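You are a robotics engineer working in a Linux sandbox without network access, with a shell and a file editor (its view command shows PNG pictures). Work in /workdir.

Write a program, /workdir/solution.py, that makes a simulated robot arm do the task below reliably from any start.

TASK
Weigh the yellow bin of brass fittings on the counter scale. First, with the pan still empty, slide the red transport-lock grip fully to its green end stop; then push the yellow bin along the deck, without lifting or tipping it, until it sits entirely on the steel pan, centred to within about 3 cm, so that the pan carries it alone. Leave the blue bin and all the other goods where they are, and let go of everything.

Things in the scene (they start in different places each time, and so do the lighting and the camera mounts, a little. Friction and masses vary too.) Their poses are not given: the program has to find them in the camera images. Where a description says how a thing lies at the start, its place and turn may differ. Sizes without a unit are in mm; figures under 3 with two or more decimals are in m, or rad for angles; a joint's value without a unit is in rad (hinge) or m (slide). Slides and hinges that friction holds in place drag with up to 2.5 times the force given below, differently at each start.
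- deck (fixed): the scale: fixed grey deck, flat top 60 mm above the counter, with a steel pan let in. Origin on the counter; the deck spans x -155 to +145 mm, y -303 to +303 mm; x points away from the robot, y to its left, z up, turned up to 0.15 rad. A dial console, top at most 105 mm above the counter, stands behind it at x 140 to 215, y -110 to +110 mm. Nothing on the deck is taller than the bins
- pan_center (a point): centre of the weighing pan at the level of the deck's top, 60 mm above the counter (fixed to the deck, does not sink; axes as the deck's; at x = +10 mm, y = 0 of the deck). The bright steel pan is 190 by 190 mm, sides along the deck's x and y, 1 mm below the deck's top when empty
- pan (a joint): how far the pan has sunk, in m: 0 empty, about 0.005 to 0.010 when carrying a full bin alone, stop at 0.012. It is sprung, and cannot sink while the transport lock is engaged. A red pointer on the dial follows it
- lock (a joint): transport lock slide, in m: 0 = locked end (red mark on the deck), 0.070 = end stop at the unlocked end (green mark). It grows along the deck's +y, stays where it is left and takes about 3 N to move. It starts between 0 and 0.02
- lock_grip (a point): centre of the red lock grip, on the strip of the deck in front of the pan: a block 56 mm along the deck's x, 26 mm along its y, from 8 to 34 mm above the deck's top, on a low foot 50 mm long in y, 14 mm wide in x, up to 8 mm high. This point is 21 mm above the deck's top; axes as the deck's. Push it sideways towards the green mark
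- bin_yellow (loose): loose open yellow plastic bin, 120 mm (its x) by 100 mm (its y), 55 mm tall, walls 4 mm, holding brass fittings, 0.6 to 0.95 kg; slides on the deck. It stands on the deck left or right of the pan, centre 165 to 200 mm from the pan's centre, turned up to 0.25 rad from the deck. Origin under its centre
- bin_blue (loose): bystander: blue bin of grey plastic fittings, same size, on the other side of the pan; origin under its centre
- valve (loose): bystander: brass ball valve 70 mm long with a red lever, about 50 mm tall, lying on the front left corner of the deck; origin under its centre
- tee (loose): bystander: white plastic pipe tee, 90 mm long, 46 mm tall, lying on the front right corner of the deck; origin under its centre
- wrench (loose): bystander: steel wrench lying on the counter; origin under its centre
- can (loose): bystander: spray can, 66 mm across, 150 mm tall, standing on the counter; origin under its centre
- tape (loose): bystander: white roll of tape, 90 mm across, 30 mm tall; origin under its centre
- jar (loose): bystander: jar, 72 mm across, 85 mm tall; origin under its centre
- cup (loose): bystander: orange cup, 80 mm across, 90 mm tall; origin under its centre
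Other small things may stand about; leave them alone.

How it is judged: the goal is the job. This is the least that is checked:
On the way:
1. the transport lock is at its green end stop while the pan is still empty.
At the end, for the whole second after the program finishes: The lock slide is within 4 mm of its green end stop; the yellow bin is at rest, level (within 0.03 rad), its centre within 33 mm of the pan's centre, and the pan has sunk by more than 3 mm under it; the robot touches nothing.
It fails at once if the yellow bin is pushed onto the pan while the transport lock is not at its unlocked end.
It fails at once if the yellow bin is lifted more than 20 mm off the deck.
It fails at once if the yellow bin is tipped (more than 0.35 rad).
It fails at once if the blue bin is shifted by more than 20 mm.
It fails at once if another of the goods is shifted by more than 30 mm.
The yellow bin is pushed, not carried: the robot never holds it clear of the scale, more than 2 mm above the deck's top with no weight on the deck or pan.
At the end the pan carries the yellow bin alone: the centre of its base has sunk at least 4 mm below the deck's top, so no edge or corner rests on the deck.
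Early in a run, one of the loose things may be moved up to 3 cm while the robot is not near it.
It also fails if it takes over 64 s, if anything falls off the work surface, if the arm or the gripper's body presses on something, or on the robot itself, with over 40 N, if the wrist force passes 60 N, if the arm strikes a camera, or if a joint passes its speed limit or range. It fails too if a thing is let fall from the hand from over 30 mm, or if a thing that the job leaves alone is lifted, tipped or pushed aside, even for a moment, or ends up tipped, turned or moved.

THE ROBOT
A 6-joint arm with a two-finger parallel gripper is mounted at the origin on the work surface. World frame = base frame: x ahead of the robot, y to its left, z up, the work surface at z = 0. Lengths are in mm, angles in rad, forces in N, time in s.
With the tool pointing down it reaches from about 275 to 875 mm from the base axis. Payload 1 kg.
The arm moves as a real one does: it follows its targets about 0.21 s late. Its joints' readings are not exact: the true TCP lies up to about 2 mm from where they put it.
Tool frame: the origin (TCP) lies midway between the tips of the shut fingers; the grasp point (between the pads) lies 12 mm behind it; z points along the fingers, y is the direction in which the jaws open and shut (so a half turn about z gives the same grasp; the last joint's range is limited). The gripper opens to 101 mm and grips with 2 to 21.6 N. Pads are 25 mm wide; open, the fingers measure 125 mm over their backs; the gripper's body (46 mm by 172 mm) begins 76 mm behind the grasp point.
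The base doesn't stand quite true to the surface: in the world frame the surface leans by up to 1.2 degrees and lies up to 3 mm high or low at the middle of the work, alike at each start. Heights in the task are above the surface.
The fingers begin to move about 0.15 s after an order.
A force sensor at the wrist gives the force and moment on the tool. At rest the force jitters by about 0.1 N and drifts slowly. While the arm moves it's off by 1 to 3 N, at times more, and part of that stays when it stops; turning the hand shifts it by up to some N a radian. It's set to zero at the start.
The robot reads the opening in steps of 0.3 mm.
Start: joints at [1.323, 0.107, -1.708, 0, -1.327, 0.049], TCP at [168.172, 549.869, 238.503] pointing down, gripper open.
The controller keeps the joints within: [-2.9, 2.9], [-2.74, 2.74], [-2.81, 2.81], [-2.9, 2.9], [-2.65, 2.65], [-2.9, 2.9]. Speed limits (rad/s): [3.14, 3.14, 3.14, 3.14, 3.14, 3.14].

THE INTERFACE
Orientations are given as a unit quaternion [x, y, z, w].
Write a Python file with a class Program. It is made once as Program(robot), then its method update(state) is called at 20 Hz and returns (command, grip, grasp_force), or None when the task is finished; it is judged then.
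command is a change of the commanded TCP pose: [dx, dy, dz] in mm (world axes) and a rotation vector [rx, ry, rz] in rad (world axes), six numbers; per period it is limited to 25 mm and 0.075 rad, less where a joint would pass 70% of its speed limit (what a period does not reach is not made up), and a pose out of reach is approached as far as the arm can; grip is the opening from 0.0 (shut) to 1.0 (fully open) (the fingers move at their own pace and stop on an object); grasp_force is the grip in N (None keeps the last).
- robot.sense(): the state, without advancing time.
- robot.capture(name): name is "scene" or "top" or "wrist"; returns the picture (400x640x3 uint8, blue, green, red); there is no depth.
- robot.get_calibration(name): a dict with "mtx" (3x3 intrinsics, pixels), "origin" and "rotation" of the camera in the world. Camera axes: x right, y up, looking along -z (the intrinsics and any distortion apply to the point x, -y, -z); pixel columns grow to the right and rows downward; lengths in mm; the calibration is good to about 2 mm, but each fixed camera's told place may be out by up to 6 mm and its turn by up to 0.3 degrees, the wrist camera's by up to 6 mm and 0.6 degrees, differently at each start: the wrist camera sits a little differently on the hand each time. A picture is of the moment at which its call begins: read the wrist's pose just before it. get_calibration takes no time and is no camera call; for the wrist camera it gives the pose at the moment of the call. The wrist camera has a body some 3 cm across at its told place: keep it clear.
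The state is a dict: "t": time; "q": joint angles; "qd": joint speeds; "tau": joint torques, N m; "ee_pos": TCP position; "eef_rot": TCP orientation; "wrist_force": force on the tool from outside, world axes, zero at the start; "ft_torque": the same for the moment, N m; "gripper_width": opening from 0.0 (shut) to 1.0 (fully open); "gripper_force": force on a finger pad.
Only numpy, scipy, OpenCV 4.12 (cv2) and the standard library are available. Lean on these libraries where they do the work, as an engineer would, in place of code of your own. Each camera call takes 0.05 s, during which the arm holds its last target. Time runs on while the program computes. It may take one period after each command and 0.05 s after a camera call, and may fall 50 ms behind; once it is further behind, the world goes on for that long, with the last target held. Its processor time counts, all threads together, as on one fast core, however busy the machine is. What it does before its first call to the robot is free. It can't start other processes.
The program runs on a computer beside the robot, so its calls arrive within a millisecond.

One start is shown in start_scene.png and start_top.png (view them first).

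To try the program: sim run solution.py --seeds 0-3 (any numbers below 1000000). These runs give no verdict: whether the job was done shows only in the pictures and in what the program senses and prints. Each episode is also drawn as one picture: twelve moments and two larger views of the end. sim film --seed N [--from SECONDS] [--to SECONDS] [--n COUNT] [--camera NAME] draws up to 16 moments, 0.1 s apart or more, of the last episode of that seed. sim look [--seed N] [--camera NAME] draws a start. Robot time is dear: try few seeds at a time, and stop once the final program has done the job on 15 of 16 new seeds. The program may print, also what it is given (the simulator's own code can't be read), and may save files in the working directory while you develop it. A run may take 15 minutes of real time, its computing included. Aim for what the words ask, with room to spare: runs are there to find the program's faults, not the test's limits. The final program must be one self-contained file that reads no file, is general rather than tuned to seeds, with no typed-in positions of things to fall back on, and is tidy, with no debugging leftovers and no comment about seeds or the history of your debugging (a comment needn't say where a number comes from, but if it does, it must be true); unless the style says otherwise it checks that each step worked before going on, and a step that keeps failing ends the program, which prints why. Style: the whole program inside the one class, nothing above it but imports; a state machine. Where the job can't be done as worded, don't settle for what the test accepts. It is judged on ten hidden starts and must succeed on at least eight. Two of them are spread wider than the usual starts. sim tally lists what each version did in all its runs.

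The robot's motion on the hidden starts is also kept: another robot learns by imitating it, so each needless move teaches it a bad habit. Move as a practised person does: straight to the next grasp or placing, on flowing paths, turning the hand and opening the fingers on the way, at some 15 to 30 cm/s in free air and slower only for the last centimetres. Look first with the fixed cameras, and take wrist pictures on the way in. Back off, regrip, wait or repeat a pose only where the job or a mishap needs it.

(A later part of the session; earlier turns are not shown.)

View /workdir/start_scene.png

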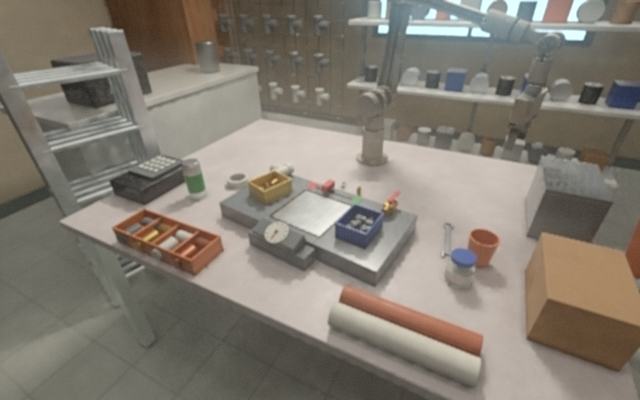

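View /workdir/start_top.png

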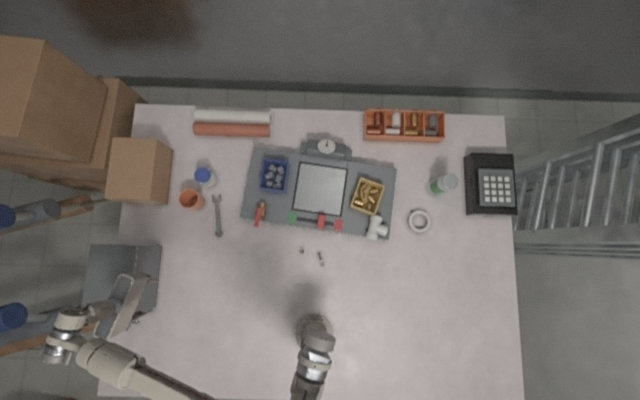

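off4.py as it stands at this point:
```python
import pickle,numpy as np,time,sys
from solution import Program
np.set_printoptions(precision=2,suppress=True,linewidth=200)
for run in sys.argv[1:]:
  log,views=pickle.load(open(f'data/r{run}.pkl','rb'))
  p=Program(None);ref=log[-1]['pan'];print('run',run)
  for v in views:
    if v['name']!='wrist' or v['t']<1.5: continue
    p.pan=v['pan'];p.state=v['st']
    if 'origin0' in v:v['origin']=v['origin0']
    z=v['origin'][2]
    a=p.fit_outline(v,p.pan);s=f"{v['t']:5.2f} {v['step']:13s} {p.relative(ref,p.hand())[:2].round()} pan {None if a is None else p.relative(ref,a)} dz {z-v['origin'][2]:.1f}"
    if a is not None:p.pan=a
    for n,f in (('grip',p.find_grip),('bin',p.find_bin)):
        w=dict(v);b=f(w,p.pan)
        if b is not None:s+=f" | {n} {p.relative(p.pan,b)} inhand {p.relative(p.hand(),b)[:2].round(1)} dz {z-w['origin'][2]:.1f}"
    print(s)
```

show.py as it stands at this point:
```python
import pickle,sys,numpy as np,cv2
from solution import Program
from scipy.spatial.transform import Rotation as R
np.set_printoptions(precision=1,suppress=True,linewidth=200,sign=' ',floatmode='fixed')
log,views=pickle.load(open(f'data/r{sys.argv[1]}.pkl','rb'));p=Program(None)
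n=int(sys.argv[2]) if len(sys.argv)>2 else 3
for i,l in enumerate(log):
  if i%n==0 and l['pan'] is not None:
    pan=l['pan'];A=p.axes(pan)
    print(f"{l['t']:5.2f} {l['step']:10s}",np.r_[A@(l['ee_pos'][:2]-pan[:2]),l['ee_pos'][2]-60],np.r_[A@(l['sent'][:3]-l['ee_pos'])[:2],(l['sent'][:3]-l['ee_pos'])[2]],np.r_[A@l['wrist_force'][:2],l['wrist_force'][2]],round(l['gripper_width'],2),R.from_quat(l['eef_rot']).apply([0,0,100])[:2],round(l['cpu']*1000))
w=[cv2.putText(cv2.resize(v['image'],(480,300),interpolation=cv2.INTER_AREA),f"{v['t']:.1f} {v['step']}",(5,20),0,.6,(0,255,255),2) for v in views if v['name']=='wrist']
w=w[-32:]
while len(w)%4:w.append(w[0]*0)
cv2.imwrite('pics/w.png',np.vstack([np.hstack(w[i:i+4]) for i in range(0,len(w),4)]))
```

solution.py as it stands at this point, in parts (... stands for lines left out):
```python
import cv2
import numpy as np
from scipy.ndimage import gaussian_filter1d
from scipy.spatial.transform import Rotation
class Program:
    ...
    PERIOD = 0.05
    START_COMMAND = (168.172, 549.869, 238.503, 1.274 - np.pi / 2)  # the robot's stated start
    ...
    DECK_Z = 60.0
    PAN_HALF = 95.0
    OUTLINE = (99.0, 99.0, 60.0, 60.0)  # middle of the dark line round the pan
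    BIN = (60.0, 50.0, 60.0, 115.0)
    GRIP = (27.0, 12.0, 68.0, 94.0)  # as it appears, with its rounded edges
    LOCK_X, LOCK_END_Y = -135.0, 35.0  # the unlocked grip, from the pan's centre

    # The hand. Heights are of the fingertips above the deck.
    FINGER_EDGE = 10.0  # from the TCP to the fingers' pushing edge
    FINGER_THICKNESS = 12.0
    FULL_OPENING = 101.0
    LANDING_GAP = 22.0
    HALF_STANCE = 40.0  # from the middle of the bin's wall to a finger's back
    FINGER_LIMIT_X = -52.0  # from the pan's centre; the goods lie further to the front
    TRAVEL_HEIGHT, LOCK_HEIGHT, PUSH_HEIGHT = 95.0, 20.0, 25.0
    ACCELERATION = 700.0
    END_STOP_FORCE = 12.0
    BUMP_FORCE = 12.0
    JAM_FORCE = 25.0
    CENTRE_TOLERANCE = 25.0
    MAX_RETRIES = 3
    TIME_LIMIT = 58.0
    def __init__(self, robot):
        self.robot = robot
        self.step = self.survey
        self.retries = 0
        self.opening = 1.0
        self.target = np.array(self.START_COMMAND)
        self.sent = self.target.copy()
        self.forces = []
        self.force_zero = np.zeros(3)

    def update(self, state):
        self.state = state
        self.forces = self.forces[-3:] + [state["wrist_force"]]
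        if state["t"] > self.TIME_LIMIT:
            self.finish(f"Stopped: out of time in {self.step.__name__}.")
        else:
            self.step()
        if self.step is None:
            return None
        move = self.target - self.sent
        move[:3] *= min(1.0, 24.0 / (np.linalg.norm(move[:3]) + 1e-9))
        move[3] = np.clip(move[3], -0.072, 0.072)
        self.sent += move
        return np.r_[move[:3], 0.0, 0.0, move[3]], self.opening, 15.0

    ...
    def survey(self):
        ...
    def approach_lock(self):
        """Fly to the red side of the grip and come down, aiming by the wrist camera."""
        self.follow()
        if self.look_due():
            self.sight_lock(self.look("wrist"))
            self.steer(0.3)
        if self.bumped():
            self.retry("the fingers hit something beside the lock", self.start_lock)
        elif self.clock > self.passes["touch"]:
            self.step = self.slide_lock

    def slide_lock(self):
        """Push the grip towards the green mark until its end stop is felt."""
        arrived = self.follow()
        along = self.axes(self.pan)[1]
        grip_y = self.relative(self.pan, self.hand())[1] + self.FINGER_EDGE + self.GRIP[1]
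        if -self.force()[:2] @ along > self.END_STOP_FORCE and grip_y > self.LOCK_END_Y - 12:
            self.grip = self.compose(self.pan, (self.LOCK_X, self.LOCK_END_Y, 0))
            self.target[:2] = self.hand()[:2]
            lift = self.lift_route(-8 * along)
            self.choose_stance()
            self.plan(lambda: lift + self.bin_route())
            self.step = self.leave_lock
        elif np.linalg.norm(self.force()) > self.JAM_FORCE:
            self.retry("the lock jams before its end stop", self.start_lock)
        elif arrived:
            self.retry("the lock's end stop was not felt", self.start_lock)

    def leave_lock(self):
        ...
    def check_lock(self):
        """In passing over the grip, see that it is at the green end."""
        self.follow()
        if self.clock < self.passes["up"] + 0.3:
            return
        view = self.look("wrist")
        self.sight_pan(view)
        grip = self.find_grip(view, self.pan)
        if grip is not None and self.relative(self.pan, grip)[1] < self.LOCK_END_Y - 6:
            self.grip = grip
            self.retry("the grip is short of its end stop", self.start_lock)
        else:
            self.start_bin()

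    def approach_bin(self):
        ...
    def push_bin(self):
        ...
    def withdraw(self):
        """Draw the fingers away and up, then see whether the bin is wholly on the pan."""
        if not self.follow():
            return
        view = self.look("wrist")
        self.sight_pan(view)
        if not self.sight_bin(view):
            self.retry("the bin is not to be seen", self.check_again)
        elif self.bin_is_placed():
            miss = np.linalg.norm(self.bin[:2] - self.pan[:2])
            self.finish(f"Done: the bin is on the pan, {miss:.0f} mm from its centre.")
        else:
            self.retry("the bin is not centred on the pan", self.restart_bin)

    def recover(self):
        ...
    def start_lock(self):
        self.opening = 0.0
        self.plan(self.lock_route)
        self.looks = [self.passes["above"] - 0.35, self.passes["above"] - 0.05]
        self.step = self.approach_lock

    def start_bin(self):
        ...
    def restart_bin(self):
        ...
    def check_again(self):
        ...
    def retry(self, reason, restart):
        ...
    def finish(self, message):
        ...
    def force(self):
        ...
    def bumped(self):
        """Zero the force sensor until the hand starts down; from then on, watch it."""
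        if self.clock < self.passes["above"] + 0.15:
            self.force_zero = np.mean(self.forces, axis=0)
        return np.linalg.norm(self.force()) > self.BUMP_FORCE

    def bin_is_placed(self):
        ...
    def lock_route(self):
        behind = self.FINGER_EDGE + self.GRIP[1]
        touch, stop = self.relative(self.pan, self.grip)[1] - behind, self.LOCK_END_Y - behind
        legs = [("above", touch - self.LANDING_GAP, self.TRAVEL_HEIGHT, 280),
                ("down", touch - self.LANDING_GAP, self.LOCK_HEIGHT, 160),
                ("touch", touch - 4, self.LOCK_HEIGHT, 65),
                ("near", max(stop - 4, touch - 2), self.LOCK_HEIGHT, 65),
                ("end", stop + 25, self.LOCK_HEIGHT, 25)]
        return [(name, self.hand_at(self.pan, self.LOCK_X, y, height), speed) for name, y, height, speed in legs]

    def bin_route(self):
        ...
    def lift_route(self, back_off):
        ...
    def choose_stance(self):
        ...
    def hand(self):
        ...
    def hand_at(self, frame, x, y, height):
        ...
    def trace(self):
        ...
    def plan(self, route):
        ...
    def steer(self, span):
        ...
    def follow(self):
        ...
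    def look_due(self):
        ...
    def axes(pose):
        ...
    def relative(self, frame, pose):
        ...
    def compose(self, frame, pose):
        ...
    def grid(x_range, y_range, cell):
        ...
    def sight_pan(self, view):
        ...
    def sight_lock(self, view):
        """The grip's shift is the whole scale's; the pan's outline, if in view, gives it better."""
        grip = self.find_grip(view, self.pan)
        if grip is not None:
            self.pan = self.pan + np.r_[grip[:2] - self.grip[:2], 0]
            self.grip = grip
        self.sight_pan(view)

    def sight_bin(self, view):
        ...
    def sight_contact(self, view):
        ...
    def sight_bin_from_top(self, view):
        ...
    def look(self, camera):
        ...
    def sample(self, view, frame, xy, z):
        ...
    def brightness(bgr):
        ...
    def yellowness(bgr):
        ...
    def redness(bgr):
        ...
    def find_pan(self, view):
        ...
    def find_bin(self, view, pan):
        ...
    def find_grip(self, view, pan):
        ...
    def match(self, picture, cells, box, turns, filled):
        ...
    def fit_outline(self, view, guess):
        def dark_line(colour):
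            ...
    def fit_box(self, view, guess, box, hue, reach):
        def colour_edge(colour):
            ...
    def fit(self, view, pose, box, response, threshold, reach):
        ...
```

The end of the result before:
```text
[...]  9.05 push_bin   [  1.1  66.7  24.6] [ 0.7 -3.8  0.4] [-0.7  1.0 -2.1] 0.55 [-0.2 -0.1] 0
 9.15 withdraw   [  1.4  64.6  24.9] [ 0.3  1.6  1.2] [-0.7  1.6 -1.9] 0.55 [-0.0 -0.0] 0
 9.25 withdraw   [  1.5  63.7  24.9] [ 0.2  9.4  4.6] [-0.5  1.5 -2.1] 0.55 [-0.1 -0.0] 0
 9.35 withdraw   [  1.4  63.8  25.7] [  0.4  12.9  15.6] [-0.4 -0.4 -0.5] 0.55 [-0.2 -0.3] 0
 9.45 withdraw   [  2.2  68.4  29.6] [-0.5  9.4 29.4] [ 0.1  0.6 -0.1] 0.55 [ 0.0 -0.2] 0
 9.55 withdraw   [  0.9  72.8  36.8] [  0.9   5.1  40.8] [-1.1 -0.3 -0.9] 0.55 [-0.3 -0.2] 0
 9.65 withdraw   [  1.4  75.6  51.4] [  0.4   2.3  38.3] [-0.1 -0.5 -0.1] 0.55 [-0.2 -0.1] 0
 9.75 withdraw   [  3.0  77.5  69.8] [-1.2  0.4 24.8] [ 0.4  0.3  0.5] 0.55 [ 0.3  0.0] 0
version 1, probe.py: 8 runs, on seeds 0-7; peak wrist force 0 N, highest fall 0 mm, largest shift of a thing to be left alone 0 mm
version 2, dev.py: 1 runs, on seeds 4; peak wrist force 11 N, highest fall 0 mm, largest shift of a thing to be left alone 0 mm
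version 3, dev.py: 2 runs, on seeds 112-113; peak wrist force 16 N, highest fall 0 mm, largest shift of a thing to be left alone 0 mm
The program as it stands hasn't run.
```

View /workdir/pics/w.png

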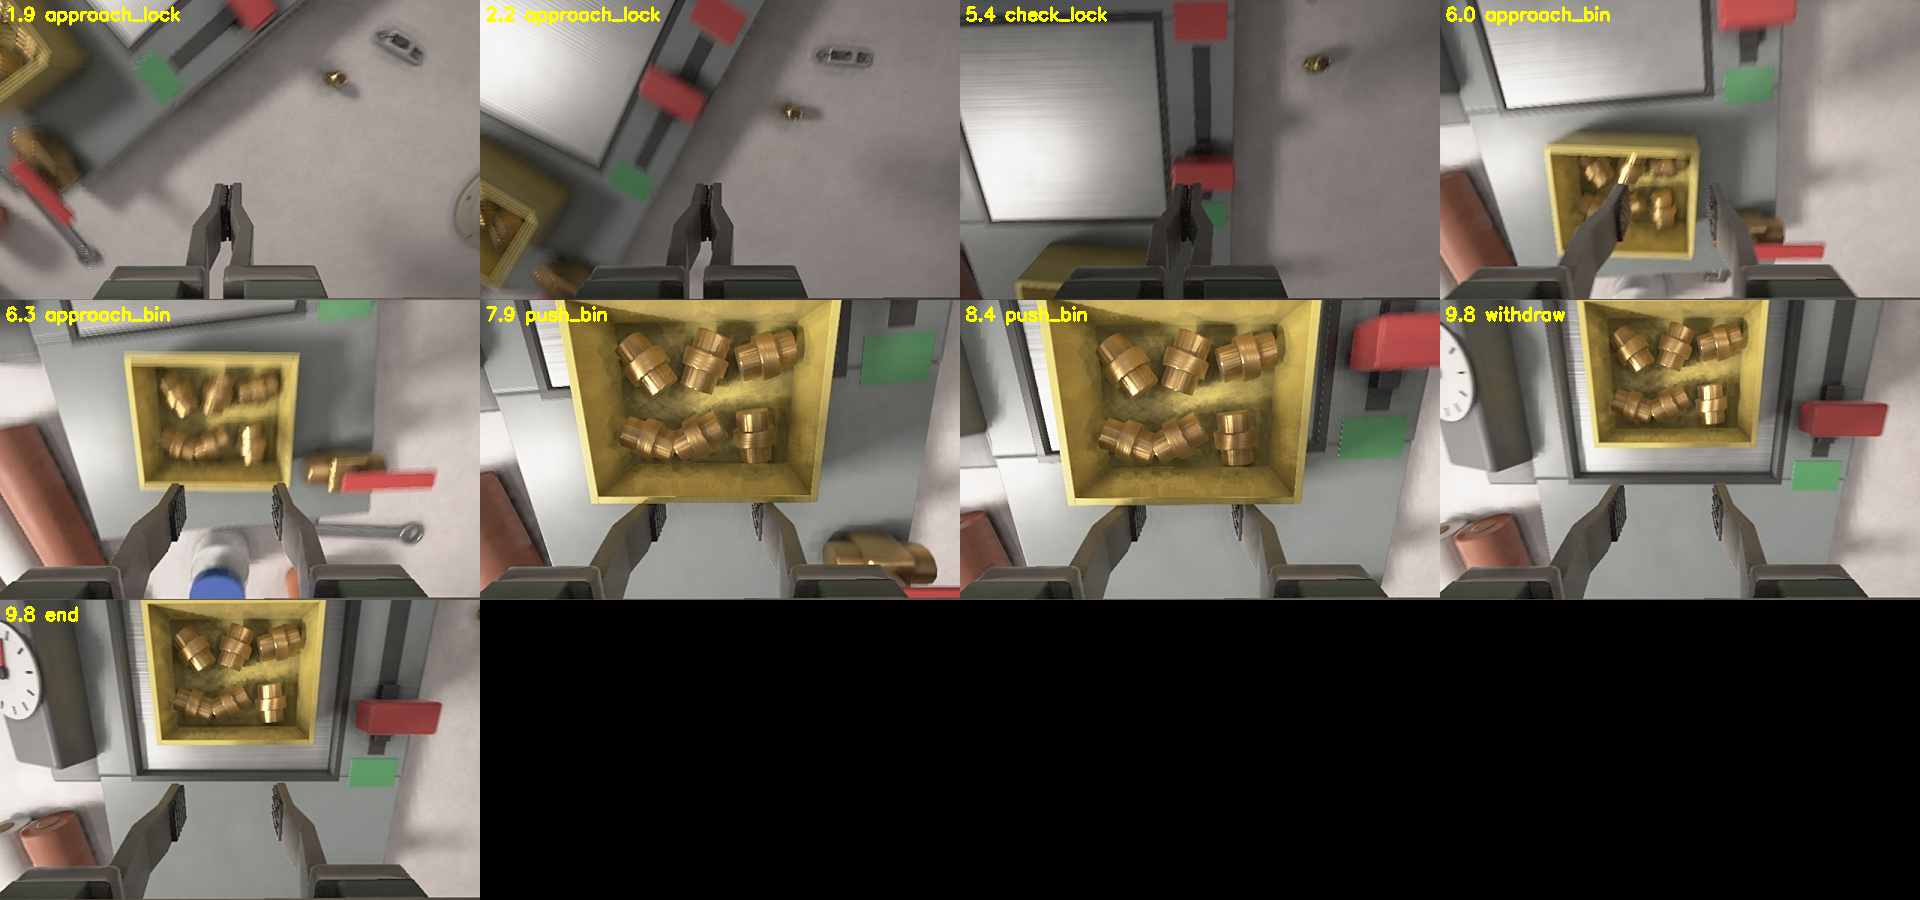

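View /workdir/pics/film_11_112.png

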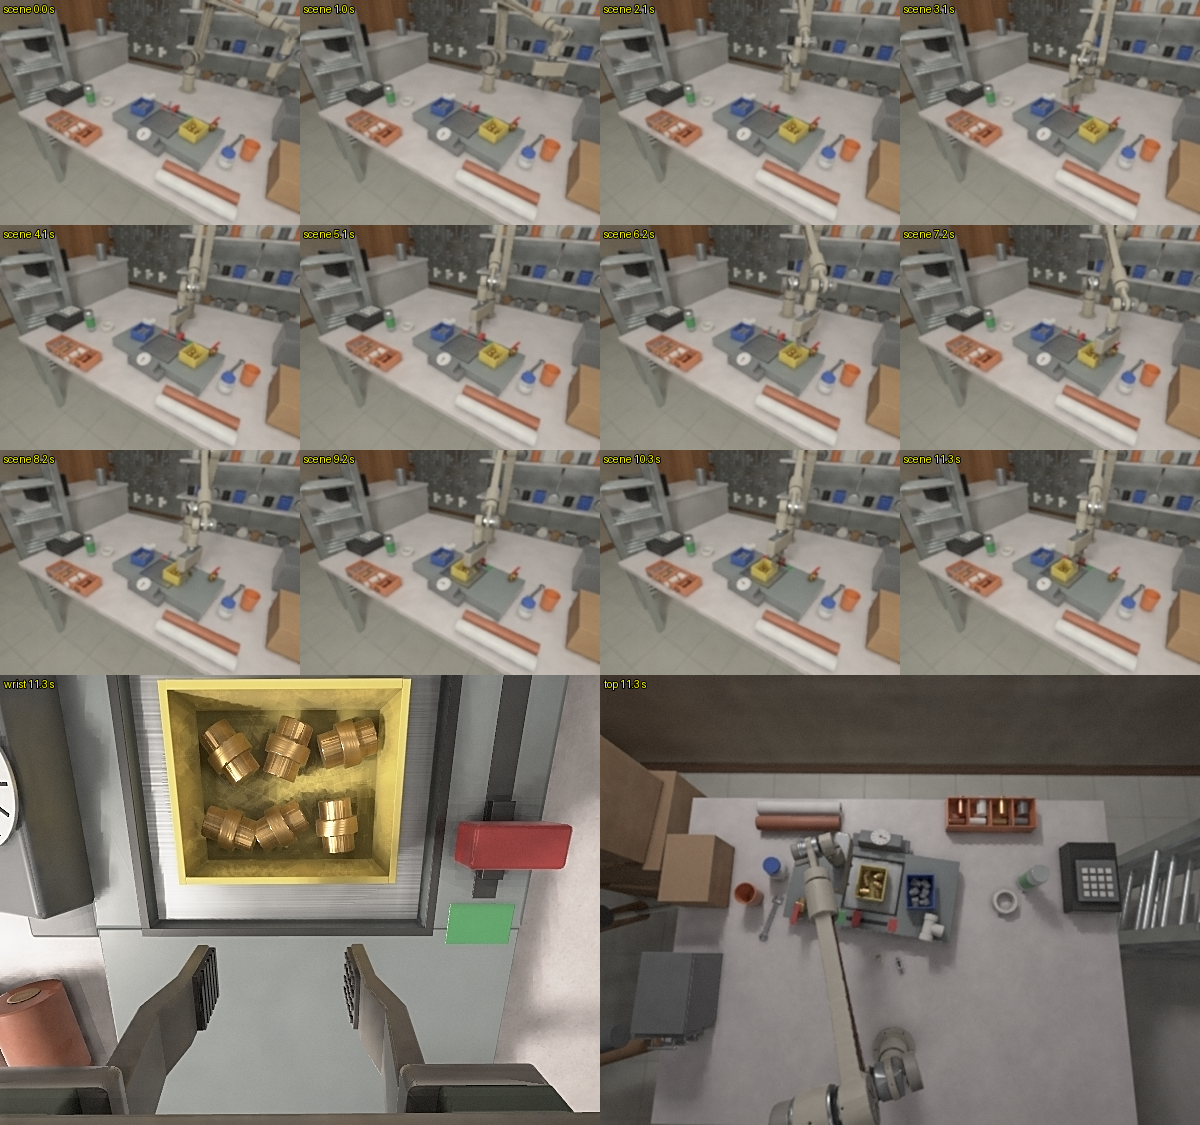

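```bash
cd /workdir; python3 - <<'E'
s=open('solution.py').read()
def rep(a,b):
    global s
    assert s.count(a)==1,a
    s=s.replace(a,b)
rep("        self.forces = []\n","        self.history = []\n        self.grip_touched = False\n")
rep('''self.forces = self.forces[-3:] + [state["wrist_force"]]''','''self.history = self.history[-3:] + [state]''')
rep("np.mean(self.forces, axis=0)",'np.mean([past["wrist_force"] for past in self.history], axis=0)')
rep('''        grip_y = self.relative(self.pan, self.hand())[1] + self.FINGER_EDGE + self.GRIP[1]
        if -self.force()[:2] @ along > self.END_STOP_FORCE and grip_y > self.LOCK_END_Y - 12:
''','''        grip_y = self.relative(self.pan, self.hand())[1] + self.FINGER_EDGE + self.GRIP[1]
        stalled = (self.state["ee_pos"] - self.history[0]["ee_pos"])[:2] @ along < 1.5
        if stalled and -self.force()[:2] @ along > self.END_STOP_FORCE and grip_y > self.LOCK_END_Y - 12:
''')
rep('''            self.step = self.slide_lock
''','''            self.grip_touched = True
            self.step = self.slide_lock
''')
rep("stop + 25,","stop + 35,")
rep('''self.passes["above"] - 0.35, self.passes["above"] - 0.05]''','''self.passes["above"] - 0.25, self.passes["above"] + 0.1]''')
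rep('''        """The grip's shift is the whole scale's; the pan's outline, if in view, gives it better."""''','''        """An untouched grip also tells where the scale is; the pan's outline, if in view, tells it better."""''')
rep('''            self.pan = self.pan + np.r_[grip[:2] - self.grip[:2], 0]
''','''            if not self.grip_touched:
                self.pan = self.pan + np.r_[grip[:2] - self.grip[:2], 0]
''')
rep('''        self.sight_pan(view)
        self.sight_bin(view)
        self.restart()''','''        self.sight_lock(view)
        self.sight_bin(view)
        self.restart()''')
rep("    FINGER_EDGE = 10.0 ","    FINGER_EDGE = 11.0 ")
open('solution.py','w').write(s)
E
cat solution.py > fault.py; sed "s/EXTRA_N/0/" devtail.py >> fault.py; cat >> fault.py <<'E'
Dev=Program
class Program(Dev):
    n_lock=0; n_push=0
    def start_lock(s):
        s.n_lock+=1; super().start_lock()
    def lock_route(s):
        r=super().lock_route()
        if s.n_lock==1:   # first slide ends short
            r[-2]=('near',r[-3][1]+.3*(r[-2][1]-r[-3][1]),65); r[-1]=('end',r[-2][1]+np.r_[0,8,0,0],25)
        return r
    def start_bin(s):
        s.n_push+=1; super().start_bin()
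    def bin_route(s):
        r=super().bin_route()
        if s.n_push<=1 and s.step.__name__!='recover': r[-1]=('end',s.hand_at(s.pan,s.contact[0],s.contact[1]+s.side*55,25),100)
        return r
E
sim run fault.py --seeds 119; python3 off4.py 3; python3 show.py 3 6 | cut -c1-110
```

```text
seed 119: ran (15.55 s)
  peaks (forces smoothed over 0.04 s; joint_speed as a share of its limit): {'wrist_N': 18.24, 'joint_speed': 0.24}
  printed:
    Mishap: the lock's end stop was not felt.
    Mishap: the bin is not centred on the pan.
    Done: the bin is on the pan, 6 mm from its centre.
    saved 3
seed 119 drawn, picture: /workdir/pics/film_12_119.png
1 run
run 3
 2.55 approach_lock [-206.   48.] pan None dz 0.0 | grip [-135.27  -25.22   -0.  ] inhand [-18.6  98.6] dz 4.7
 2.90 approach_lock [-162.  -33.] pan [ 0.07 -5.36 -0.01] dz 3.4 | grip [-136.1   -23.31   -0.01] inhand [-25.9  -1.6] dz 5.1
 4.75 recover       [-135.  -39.] pan [ 1.48 -0.39 -0.01] dz 2.7 | grip [-136.64   -4.21   -0.02] inhand [  1.  -35.2] dz 6.3
 4.85 approach_lock [-135.  -39.] pan [ 1.43 -0.04 -0.01] dz 2.3 | grip [-136.61   -3.61    0.  ] inhand [  1.2 -36.9] dz 4.6
 5.15 approach_lock [-134.  -43.] pan [ 1.56 -0.39 -0.01] dz 1.8 | grip [-136.53   -4.26    0.  ] inhand [  1.1 -40.6] dz 4.7
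 7.55 check_lock    [-116.   20.] pan [ 1.39  0.06 -0.01] dz 3.0 | grip [-135.72   34.6    -0.01] inhand [ 19.2 -15.2] dz 4.3
 8.15 approach_bin  [-29. 149.] pan [ 1.79  0.32 -0.01] dz 2.5 | grip [-136.06   34.17    0.01] inhand [ 84.8 129.5] dz 1.1 | bin [  9.84 165.61  -0.24] inhand [-38.8 -23.1] dz 2.9
 8.45 approach_bin  [ 14. 213.] pan None dz 0.0 | bin [ 10.37 165.63  -0.25] inhand [-9.5 46.1] dz 3.3
 9.75 push_bin      [ 19. 184.] pan None dz 0.0 | bin [  6.3  128.59  -0.16] inhand [ 1.7 56.5] dz 2.5
11.15 withdraw      [  5. 126.] pan None dz 0.0 | grip [-138.35   33.6    -0.01] inhand [141.3  92.6] dz 1.9 | bin [ 0.64 56.81 -0.01] inhand [ 2.3 69.4] dz 2.7
11.50 recover       [  3. 126.] pan None dz 0.0 | grip [-138.08   33.7    -0.  ] inhand [138.7  92.4] dz 1.6 | bin [ 0.49 56.68 -0.01] inhand [ 0.1 69.4] dz 1.8
11.60 approach_bin  [  5. 127.] pan None dz 0.0 | grip [-137.96   33.73    0.  ] inhand [140.3  92.7] dz 1.7 | bin [ 0.76 56.76 -0.01] inhand [ 1.6 69.7] dz 2.3
11.90 approach_bin  [  5. 132.] pan None dz 0.0 | grip [-138.1    34.05   -0.  ] inhand [140.2  98.2] dz 0.9 | bin [ 0.63 57.53 -0.01] inhand [ 1.6 74.1] dz 1.4
14.05 withdraw      [ 3. 76.] pan [0. 0. 0.] dz -2.7 | grip [-137.81   35.8    -0.01] inhand [141.  41.] dz 0.1 | bin [ 1.1   6.08 -0.01] inhand [ 1.9 69.8] dz -2.7
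14.05 end           [ 3. 76.] pan [-0.54 -0.48 -0.  ] dz -2.2 | grip [-137.13   35.96   -0.01] inhand [140.8  41. ] dz 0.2 | bin [ 1.58  6.59 -0.01] inhand [ 1.9 69.8] dz -2.8
 0.00 survey     [-490.9  548.1  165.5] [  1.6   6.4  13.1] [ 0.0  0.0  0.0] 1.0 [-0.8 -2.2] 74
 0.35 approach_lock [-485.7  542.4  169.1] [ 17.6 -25.1   4.5] [-0.1  0.2 -0.1] 0.85 [-0.5 -1.5] 0
 0.65 approach_lock [-461.1  503.1  169.6] [ 33.4 -56.8  -5.6] [ 0.8 -0.6 -0.0] 0.42 [-0.3 -0.4] 0
 0.95 approach_lock [-421.1  433.7  161.7] [ 34.7 -59.9  -7.5] [-0.2 -0.4 -0.5] 0.02 [-0.2 -0.2] 0
 1.25 approach_lock [-379.8  361.5  152.6] [ 34.8 -60.2  -8.1] [ 0.2 -0.6 -0.0] 0.01 [-0.1 -0.0] 0
 1.55 approach_lock [-338.6  289.5  143.1] [ 34.8 -60.7  -8.3] [ 0.8  0.7  0.2] 0.01 [-0.0  0.1] 0
 1.85 approach_lock [-297.5  217.4  133.4] [ 35.0 -61.1  -8.3] [-2.1  0.2  0.4] 0.01 [ 0.1  0.1] 0
 2.15 approach_lock [-256.2  145.5  124.2] [ 35.0 -61.7  -8.9] [-0.8 -0.2  0.3] 0.01 [ 0.2  0.2] 0
 2.45 approach_lock [-216.2   73.1  113.3] [ 36.3 -61.8  -7.7] [-0.9  0.1  0.6] 0.01 [-0.0  0.1] 0
 2.80 approach_lock [-169.3   -2.4  102.6] [ 31.3 -58.6 -21.0] [ 0.0 -0.0 -1.3] 0.01 [-0.1  0.1] 0
 3.15 approach_lock [-143.7  -63.9   68.8] [  7.6  -2.0 -40.0] [-1.0 -1.4  0.7] 0.01 [ 0.2 -0.1] 0
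 3.45 approach_lock [-137.0  -63.1   27.0] [ 2.0 14.6 -7.0] [-0.5 -0.0 -0.5] 0.01 [-0.2  0.0] 0
 3.75 slide_lock [-134.9  -49.4   21.9] [-0.3 18.0 -1.9] [-2.7 -6.0  1.3] 0.01 [-0.1 -0.8] 0
 4.05 slide_lock [-135.0  -34.3   21.7] [ 0.0  0.0  0.0] [-2.1 -5.8  3.1] 0.01 [-0.1 -0.7] 2
 4.35 recover    [-136.9  -31.8   22.5] [ 1.5 -4.4 27.2] [-1.7 -0.9 -0.7] 0.01 [-0.3  0.3] 0
 4.65 recover    [-135.2  -35.1   60.2] [-0.3 -1.1 32.9] [-0.4  0.7  0.5] 0.01 [ 0.1  0.1] 0
 5.05 approach_lock [-136.9  -41.6   93.2] [  1.9  -6.8 -12.9] [-1.4  0.3 -0.2] 0.01 [-0.0  0.1] 0
 5.40 approach_lock [-133.4  -48.0   67.5] [ -1.6   1.9 -39.7] [-0.7 -1.0  0.1] 0.01 [ 0.4 -0.1] 0
 5.70 approach_lock [-135.5  -43.6   25.8] [ 0.5 15.0 -5.8] [-1.0 -0.4 -0.7] 0.01 [-0.3  0.0] 0
 6.00 slide_lock [-134.8  -28.9   21.8] [-0.2 19.8 -1.8] [-2.6 -5.3  1.7] 0.01 [-0.1 -0.7] 0
 6.30 slide_lock [-134.9  -10.2   21.6] [-0.1 17.6 -1.6] [-2.9 -5.6  2.0] 0.01 [-0.2 -0.7] 0
 6.60 slide_lock [-135.0    0.8   21.7] [-0.0 18.4 -1.7] [ -1.6 -12.8   3.0] 0.01 [-0.3 -1.7] 0
 6.90 leave_lock [-135.1    0.8   21.5] [ 0.0 -6.9 11.5] [-1.5 -5.2  2.4] 0.01 [-0.2 -0.7] 29
 7.25 check_lock [-135.4   -5.0   49.0] [  9.2  11.6  39.8] [-0.4  0.1 -1.0] 0.01 [-0.2  0.1] 0
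 7.55 check_lock [-117.1   18.8   90.5] [ 33.0  51.6   4.5] [-1.4 -0.1  1.1] 0.01 [ 0.4  0.0] 23
 7.90 approach_bin [-70.6  89.4  95.4] [39.8 61.2 -0.4] [-1.5 -0.6  0.3] 0.16 [ 0.0  0.1] 0
 8.25 approach_bin [-16.3 172.2  93.7] [35.8 55.3 -1.9] [-0.2  1.3 -0.5] 0.55 [-0.2  0.0] 0
 8.60 approach_bin [  23.6  236.0   78.1] [  6.9   9.6 -34.5] [-1.0 -0.3 -0.3] 0.55 [-0.4 -0.0] 0
 8.90 approach_bin [  28.4  243.0   37.4] [ -1.5 -11.5 -12.4] [-1.3 -0.7 -0.4] 0.55 [-0.4 -0.1] 0
 9.20 push_bin   [  26.3  228.0   26.0] [ -4.5 -18.2  -1.0] [-0.8 -0.5  0.1] 0.55 [-0.0 -0.0] 1
 9.50 push_bin   [  21.4  206.9   26.2] [ -5.8 -23.5  -1.2] [-1.1  1.0 -0.2] 0.55 [ 0.2  0.2] 0
 9.85 push_bin   [  14.3  174.2   26.6] [ -6.9 -28.0  -1.6] [-1.2  1.0  0.6] 0.55 [ 0.3  0.1] 0
10.15 push_bin   [   7.9  141.4   26.8] [ -6.1 -27.7  -1.8] [-1.1  0.9  0.9] 0.55 [ 0.3  0.0] 0
10.45 withdraw   [   2.7  114.1   26.2] [-1.1 -1.9 -0.9] [-0.9  0.3  0.9] 0.55 [ 0.2 -0.0] 0
10.75 withdraw   [ -0.4 114.3  25.1] [  2.1  11.8  24.6] [-1.5 -0.4 -0.8] 0.55 [-0.6 -0.2] 0
11.05 withdraw   [   1.8  125.4   60.5] [-0.1  1.0 32.6] [-0.2 -0.2 -0.0] 0.55 [ 0.0 -0.0] 0
11.40 recover    [   3.9  126.9   87.3] [-0.6 -0.6  6.0] [-0.4 -0.0 -0.3] 0.55 [ 0.5  0.1] 0
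11.80 approach_bin [   2.9  126.8   93.7] [ -1.4  11.8 -10.5] [-1.0 -0.8 -0.1] 0.55 [-0.1 -0.0] 0
12.15 approach_bin [   3.0  139.3   70.8] [ -1.6  -2.4 -39.3] [-1.6  0.5  0.5] 0.55 [ 0.4  0.1] 0
12.45 approach_bin [   0.2  133.6   29.3] [  0.9 -15.4  -4.3] [-1.2  0.2 -1.4] 0.55 [-0.4 -0.1] 0
12.75 push_bin   [   1.4  113.9   25.3] [ -0.7 -22.2  -0.3] [-1.7  0.1 -0.4] 0.55 [ 0.0 -0.0] 0
13.05 push_bin   [  0.1  86.7  24.4] [ -0.1 -23.7   0.6] [-1.1  1.0 -0.8] 0.55 [-0.1  0.0] 0
13.35 withdraw   [  0.2  63.4  25.1] [-0.2 -1.5  0.1] [-1.0  0.4 -0.7] 0.55 [ 0.0 -0.0] 0
13.65 withdraw   [-0.6 64.4 26.6] [  0.6  11.3  23.1] [-1.6 -0.8 -0.5] 0.55 [-0.2 -0.2] 0
13.95 withdraw   [  0.4  75.1  60.9] [-0.4  0.9 32.2] [-0.9  0.6 -0.2] 0.55 [ 0.1 -0.0] 0
```

```bash
cd /workdir; sed -i 's/FINGER_EDGE = 11.0 /FINGER_EDGE = 12.5 /; s/self.LOCK_END_Y - 12:/self.LOCK_END_Y - 20:/' solution.py
python3 - <<'E'
import pickle,numpy as np
from solution import Program
np.set_printoptions(precision=2,suppress=True)
for r in (1,2,3):
    log,views=pickle.load(open(f'data/r{r}.pkl','rb'));p=Program(None)
    T=[dict(v,origin=v.get('origin0',v['origin'])) for v in views if v['name']=='top'];pan=p.find_pan(T[0])
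    print([None if (b:=p.find_bin(v,pan)) is None else p.relative(pan,b) for v in T])
E
sim run solution.py --seeds 2000-2005
```

```text
[array([ -15.53, -174.44,    0.19]), array([ -15.71, -174.08,    0.19]), array([1.02, 2.14, 0.06])]
[array([-14.73, 181.08,  -0.11]), array([-12.25, 183.93,  -0.12]), array([2.19, 4.13, 0.01])]
[array([  8.47, 164.53,  -0.26]), array([ 11.44, 168.23,  -0.25]), array([ 3.55,  8.12, -0.02])]
seed 2000: ran (11.35 s, 0.05 s of it while the program computed)
  peaks (forces smoothed over 0.04 s; joint_speed as a share of its limit): {'wrist_N': 15.8, 'joint_speed': 0.24}
  printed:
    Done: the bin is on the pan, 1 mm from its centre.
seed 2001: ran (11.55 s)
  peaks (forces smoothed over 0.04 s; joint_speed as a share of its limit): {'wrist_N': 14.05, 'joint_speed': 0.29}
  printed:
    Done: the bin is on the pan, 2 mm from its centre.
seed 2002: ran (11.2 s)
  peaks (forces smoothed over 0.04 s; joint_speed as a share of its limit): {'wrist_N': 15.15, 'joint_speed': 0.25}
  printed:
    Done: the bin is on the pan, 5 mm from its centre.
seed 2003: ran (10.9 s)
  peaks (forces smoothed over 0.04 s; joint_speed as a share of its limit): {'wrist_N': 17.02, 'joint_speed': 0.27}
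  printed:
    Done: the bin is on the pan, 3 mm from its centre.
seed 2004: ran (11.55 s)
  peaks (forces smoothed over 0.04 s; joint_speed as a share of its limit): {'wrist_N': 16.23, 'joint_speed': 0.29}
  printed:
    Done: the bin is on the pan, 2 mm from its centre.
seed 2005: ran (11.2 s)
  peaks (forces smoothed over 0.04 s; joint_speed as a share of its limit): {'wrist_N': 14.76, 'joint_speed': 0.24}
  printed:
    Done: the bin is on the pan, 2 mm from its centre.
seed 2000 drawn, picture: /workdir/pics/film_18_2000.png
seed 2001 drawn, picture: /workdir/pics/film_18_2001.png
seed 2002 drawn, picture: /workdir/pics/film_18_2002.png
seed 2003 drawn, picture: /workdir/pics/film_18_2003.png
seed 2004 drawn, picture: /workdir/pics/film_18_2004.png
seed 2005 drawn, picture: /workdir/pics/film_18_2005.png
6 run
```

```bash
cd /workdir; sim run solution.py --seeds 2006-2015 | grep -v "drawn\|printed"; sim tally; python3 - <<'E'
import cv2,glob,numpy as np
o=[]
for s in range(2000,2016):
    a=cv2.imread(glob.glob(f'pics/film_*_{s}.png')[0])[675:]
    o.append(cv2.putText(np.hstack([cv2.resize(a[:,:600],(400,300),interpolation=cv2.INTER_AREA),cv2.resize(a[130:330,760:1030],(250,185))[:].repeat(1,0).copy() if 0 else cv2.copyMakeBorder(a[130:330,770:1020],50,50,0,0,0)]),str(s),(410,30),0,.8,(0,255,255),2))
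o+= [o[0]*0]*2
cv2.imwrite('pics/ends.png',np.vstack([np.hstack(o[i:i+3]) for i in range(0,18,3)]))
E
```

View /workdir/pics/ends.png

```text
seed 2006: ran (11.5 s)
  peaks (forces smoothed over 0.04 s; joint_speed as a share of its limit): {'wrist_N': 15.47, 'joint_speed': 0.24}
    Done: the bin is on the pan, 3 mm from its centre.
seed 2007: ran (11.75 s)
  peaks (forces smoothed over 0.04 s; joint_speed as a share of its limit): {'wrist_N': 17.6, 'joint_speed': 0.27}
    Done: the bin is on the pan, 3 mm from its centre.
seed 2008: ran (11.3 s)
  peaks (forces smoothed over 0.04 s; joint_speed as a share of its limit): {'wrist_N': 14.54, 'joint_speed': 0.25}
    Done: the bin is on the pan, 5 mm from its centre.
seed 2009: ran (11.95 s)
  peaks (forces smoothed over 0.04 s; joint_speed as a share of its limit): {'wrist_N': 14.31, 'joint_speed': 0.28}
    Done: the bin is on the pan, 8 mm from its centre.
seed 2010: ran (11.25 s)
  peaks (forces smoothed over 0.04 s; joint_speed as a share of its limit): {'wrist_N': 16.17, 'joint_speed': 0.26}
    Done: the bin is on the pan, 6 mm from its centre.
seed 2011: ran (11.5 s)
  peaks (forces smoothed over 0.04 s; joint_speed as a share of its limit): {'wrist_N': 14.92, 'joint_speed': 0.24}
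    Done: the bin is on the pan, 3 mm from its centre.
seed 2012: ran (11.85 s)
  peaks (forces smoothed over 0.04 s; joint_speed as a share of its limit): {'wrist_N': 15.37, 'joint_speed': 0.29}
    Done: the bin is on the pan, 4 mm from its centre.
seed 2013: ran (12.2 s)
  peaks (forces smoothed over 0.04 s; joint_speed as a share of its limit): {'wrist_N': 17.59, 'joint_speed': 0.3}
    Done: the bin is on the pan, 4 mm from its centre.
seed 2014: ran (10.9 s)
  peaks (forces smoothed over 0.04 s; joint_speed as a share of its limit): {'wrist_N': 16.1, 'joint_speed': 0.3}
    Done: the bin is on the pan, 2 mm from its centre.
seed 2015: ran (11.05 s)
  peaks (forces smoothed over 0.04 s; joint_speed as a share of its limit): {'wrist_N': 18.69, 'joint_speed': 0.24}
    Done: the bin is on the pan, 0 mm from its centre.
10 run
version 1, probe.py: 8 runs, on seeds 0-7; peak wrist force 0 N, highest fall 0 mm, largest shift of a thing to be left alone 0 mm
version 2, dev.py: 1 runs, on seeds 4; peak wrist force 11 N, highest fall 0 mm, largest shift of a thing to be left alone 0 mm
version 3, dev.py: 2 runs, on seeds 112-113; peak wrist force 16 N, highest fall 0 mm, largest shift of a thing to be left alone 0 mm
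version 4, fault.py: 1 runs, on seeds 119; peak wrist force 18 N, highest fall 0 mm, largest shift of a thing to be left alone 0 mm
version 5, solution.py as it stands: 16 runs, on seeds 2000-2015; peak wrist force 19 N, highest fall 0 mm, largest shift of a thing to be left alone 0 mm
```

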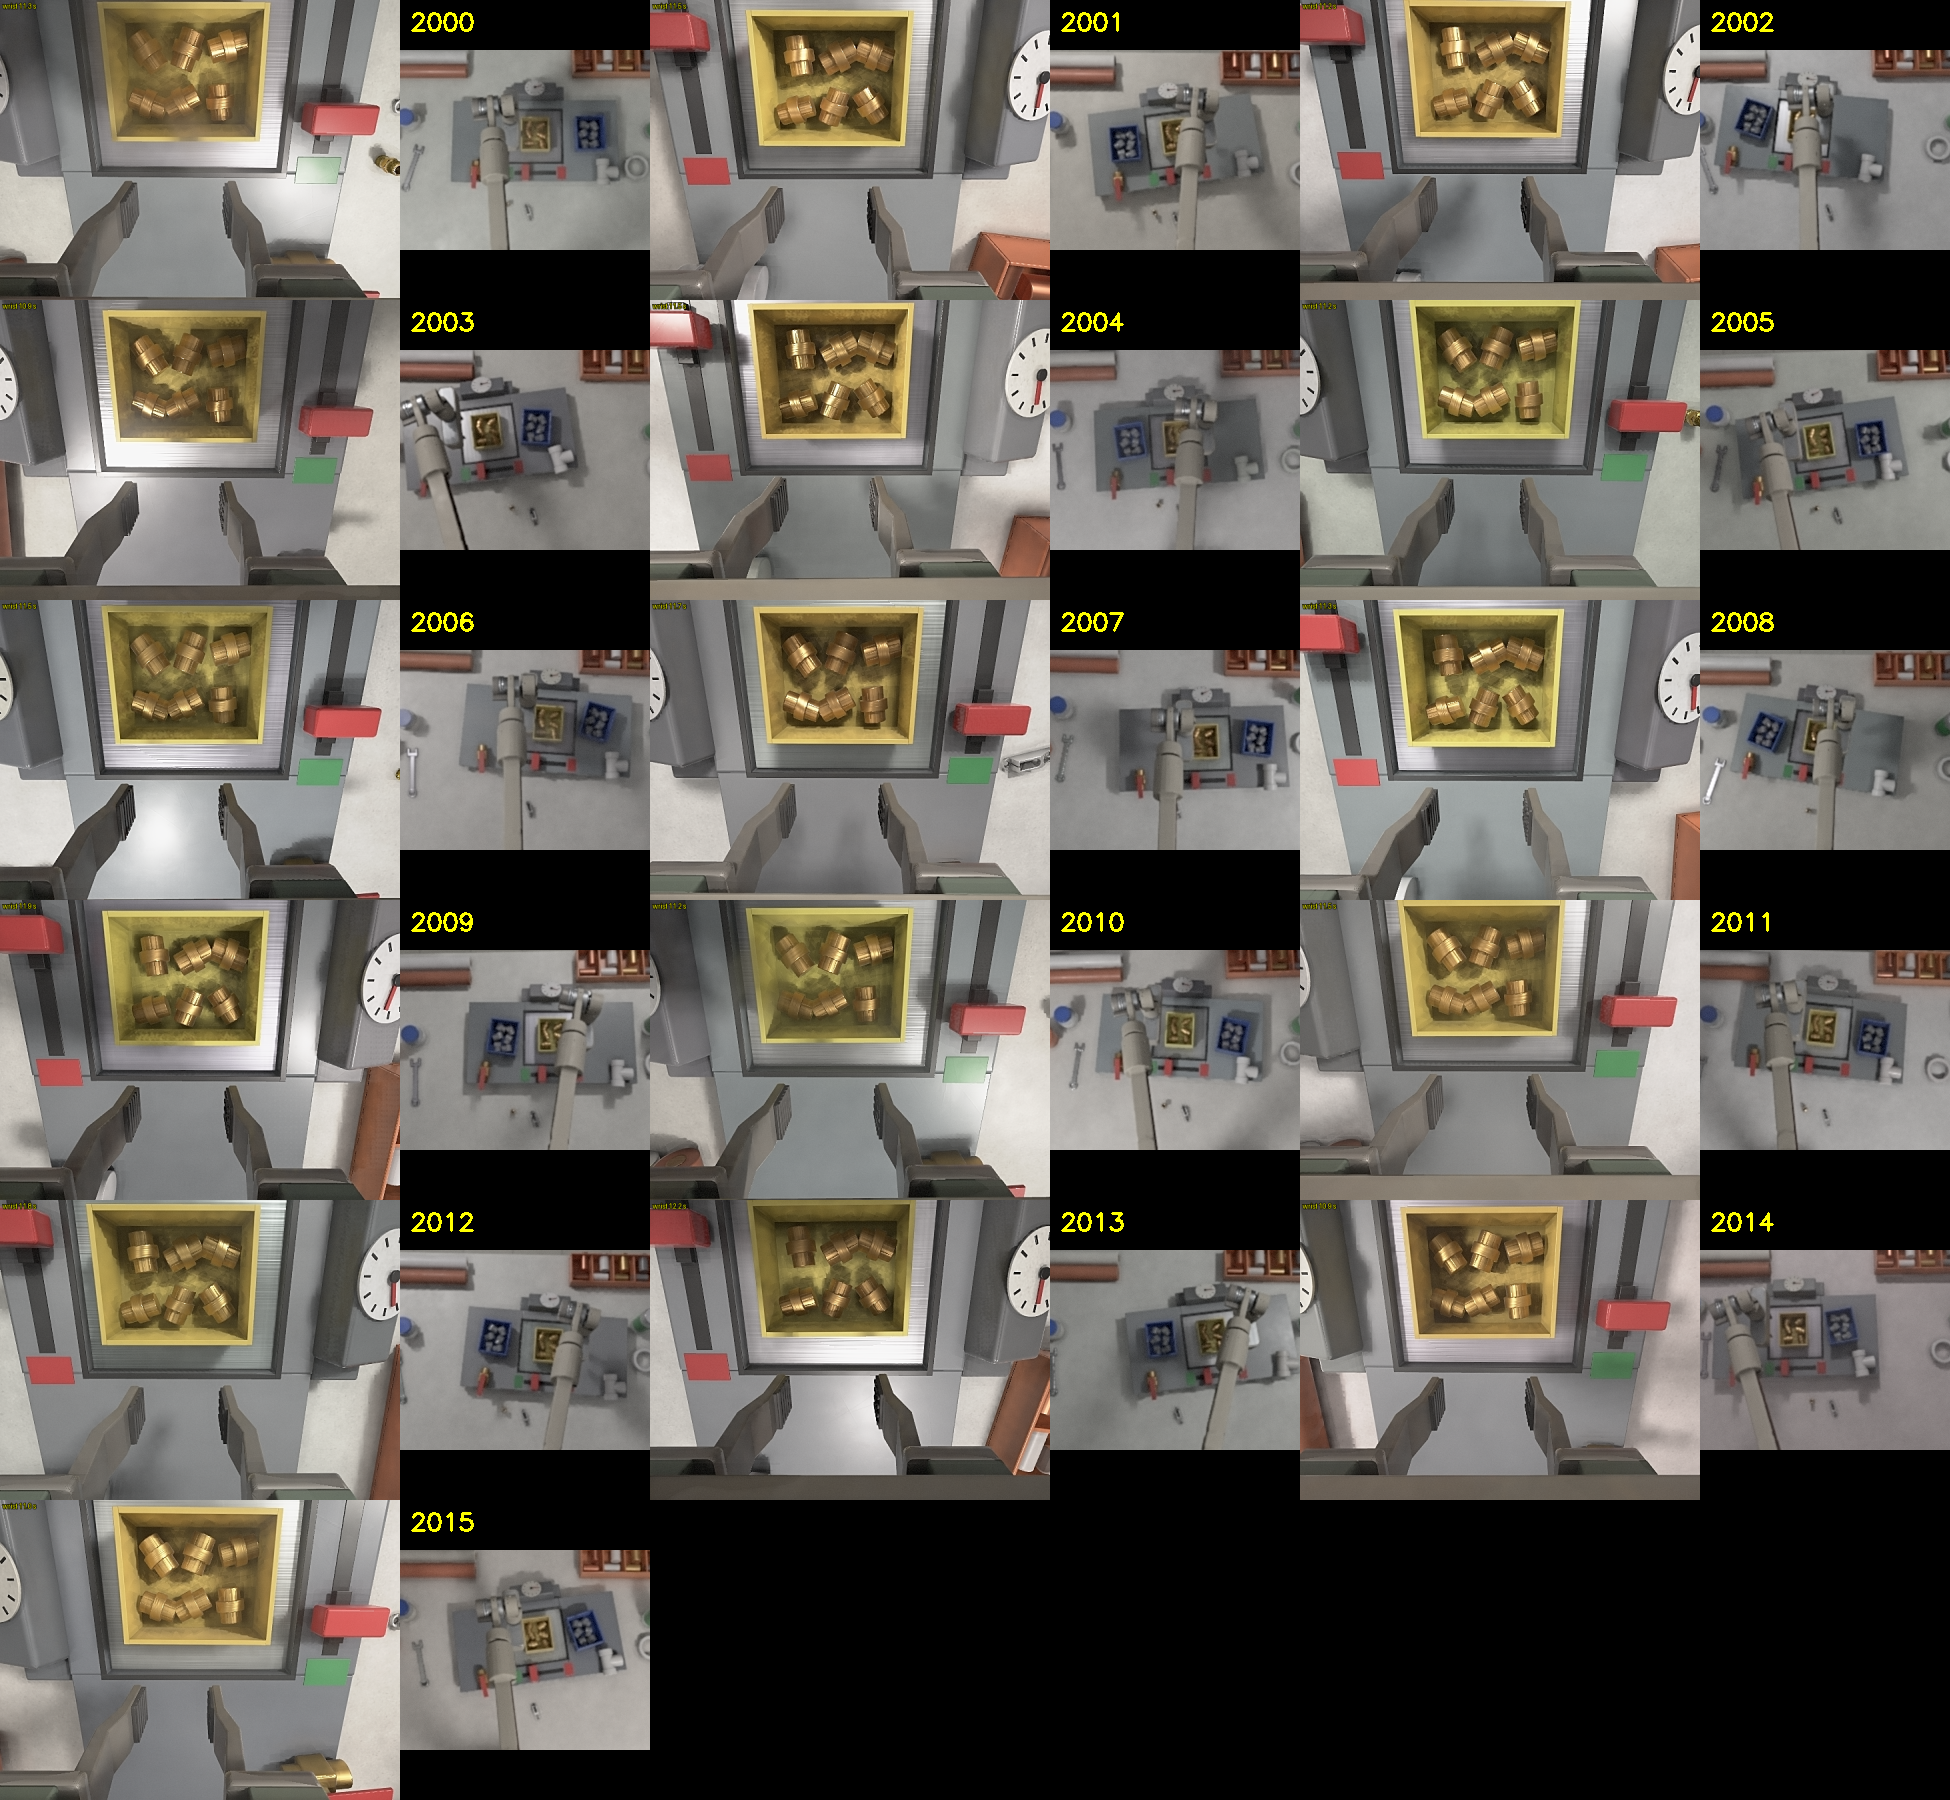

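```bash
cd /workdir; mkdir -p scratch; mv probe.py v.py off*.py show.py dev* fault.py data scratch/; grep -n "print\|open(\|seed\|dbg" solution.py; sed -n 1,50p solution.py; wc -l solution.py; sim tally | tail -1
```

```text
223:        print(f"Mishap: {reason}.")
233:        print(message)
import cv2
import numpy as np
from scipy.ndimage import gaussian_filter1d
from scipy.spatial.transform import Rotation


class Program:
    """Unlock the counter scale, then push the yellow bin onto its pan.

    States: survey > approach_lock > slide_lock > leave_lock > check_lock > approach_bin >
    push_bin > withdraw. A step that fails goes through `recover` and is tried again.

    Things have poses (x, y, yaw); the hand has (x, y, z, yaw) and always points down. At hand
    yaw 0 the jaws open along x and the wrist camera is on the +y side. Units: mm, rad, N, s.
    """

    PERIOD = 0.05
    START_COMMAND = (168.172, 549.869, 238.503, 1.274 - np.pi / 2)  # the robot's stated start

    # The scale and the bin. A box is (half x, half y, bottom z, top z).
    DECK_Z = 60.0
    PAN_HALF = 95.0
    OUTLINE = (99.0, 99.0, 60.0, 60.0)  # middle of the dark line round the pan
    BIN = (60.0, 50.0, 60.0, 115.0)
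    GRIP = (27.0, 12.0, 68.0, 94.0)  # as it appears, with its rounded edges
    LOCK_X, LOCK_END_Y = -135.0, 35.0  # the unlocked grip, from the pan's centre

    # The hand. Heights are of the fingertips above the deck.
    FINGER_EDGE = 12.5  # from the TCP to the fingers' pushing edge
    FINGER_THICKNESS = 12.0
    FULL_OPENING = 101.0
    LANDING_GAP = 22.0
    HALF_STANCE = 40.0  # from the middle of the bin's wall to a finger's back
    FINGER_LIMIT_X = -52.0  # from the pan's centre; the goods lie further to the front
    TRAVEL_HEIGHT, LOCK_HEIGHT, PUSH_HEIGHT = 95.0, 20.0, 25.0
    ACCELERATION = 700.0

    END_STOP_FORCE = 12.0
    BUMP_FORCE = 12.0
    JAM_FORCE = 25.0
    CENTRE_TOLERANCE = 25.0
    MAX_RETRIES = 3
    TIME_LIMIT = 58.0

    def __init__(self, robot):
        self.robot = robot
        self.step = self.survey
        self.retries = 0
        self.opening = 1.0
        self.target = np.array(self.START_COMMAND)
519 solution.py
version 5, solution.py as it stands: 16 runs, on seeds 2000-2015; peak wrist force 19 N, highest fall 0 mm, largest shift of a thing to be left alone 0 mm
```

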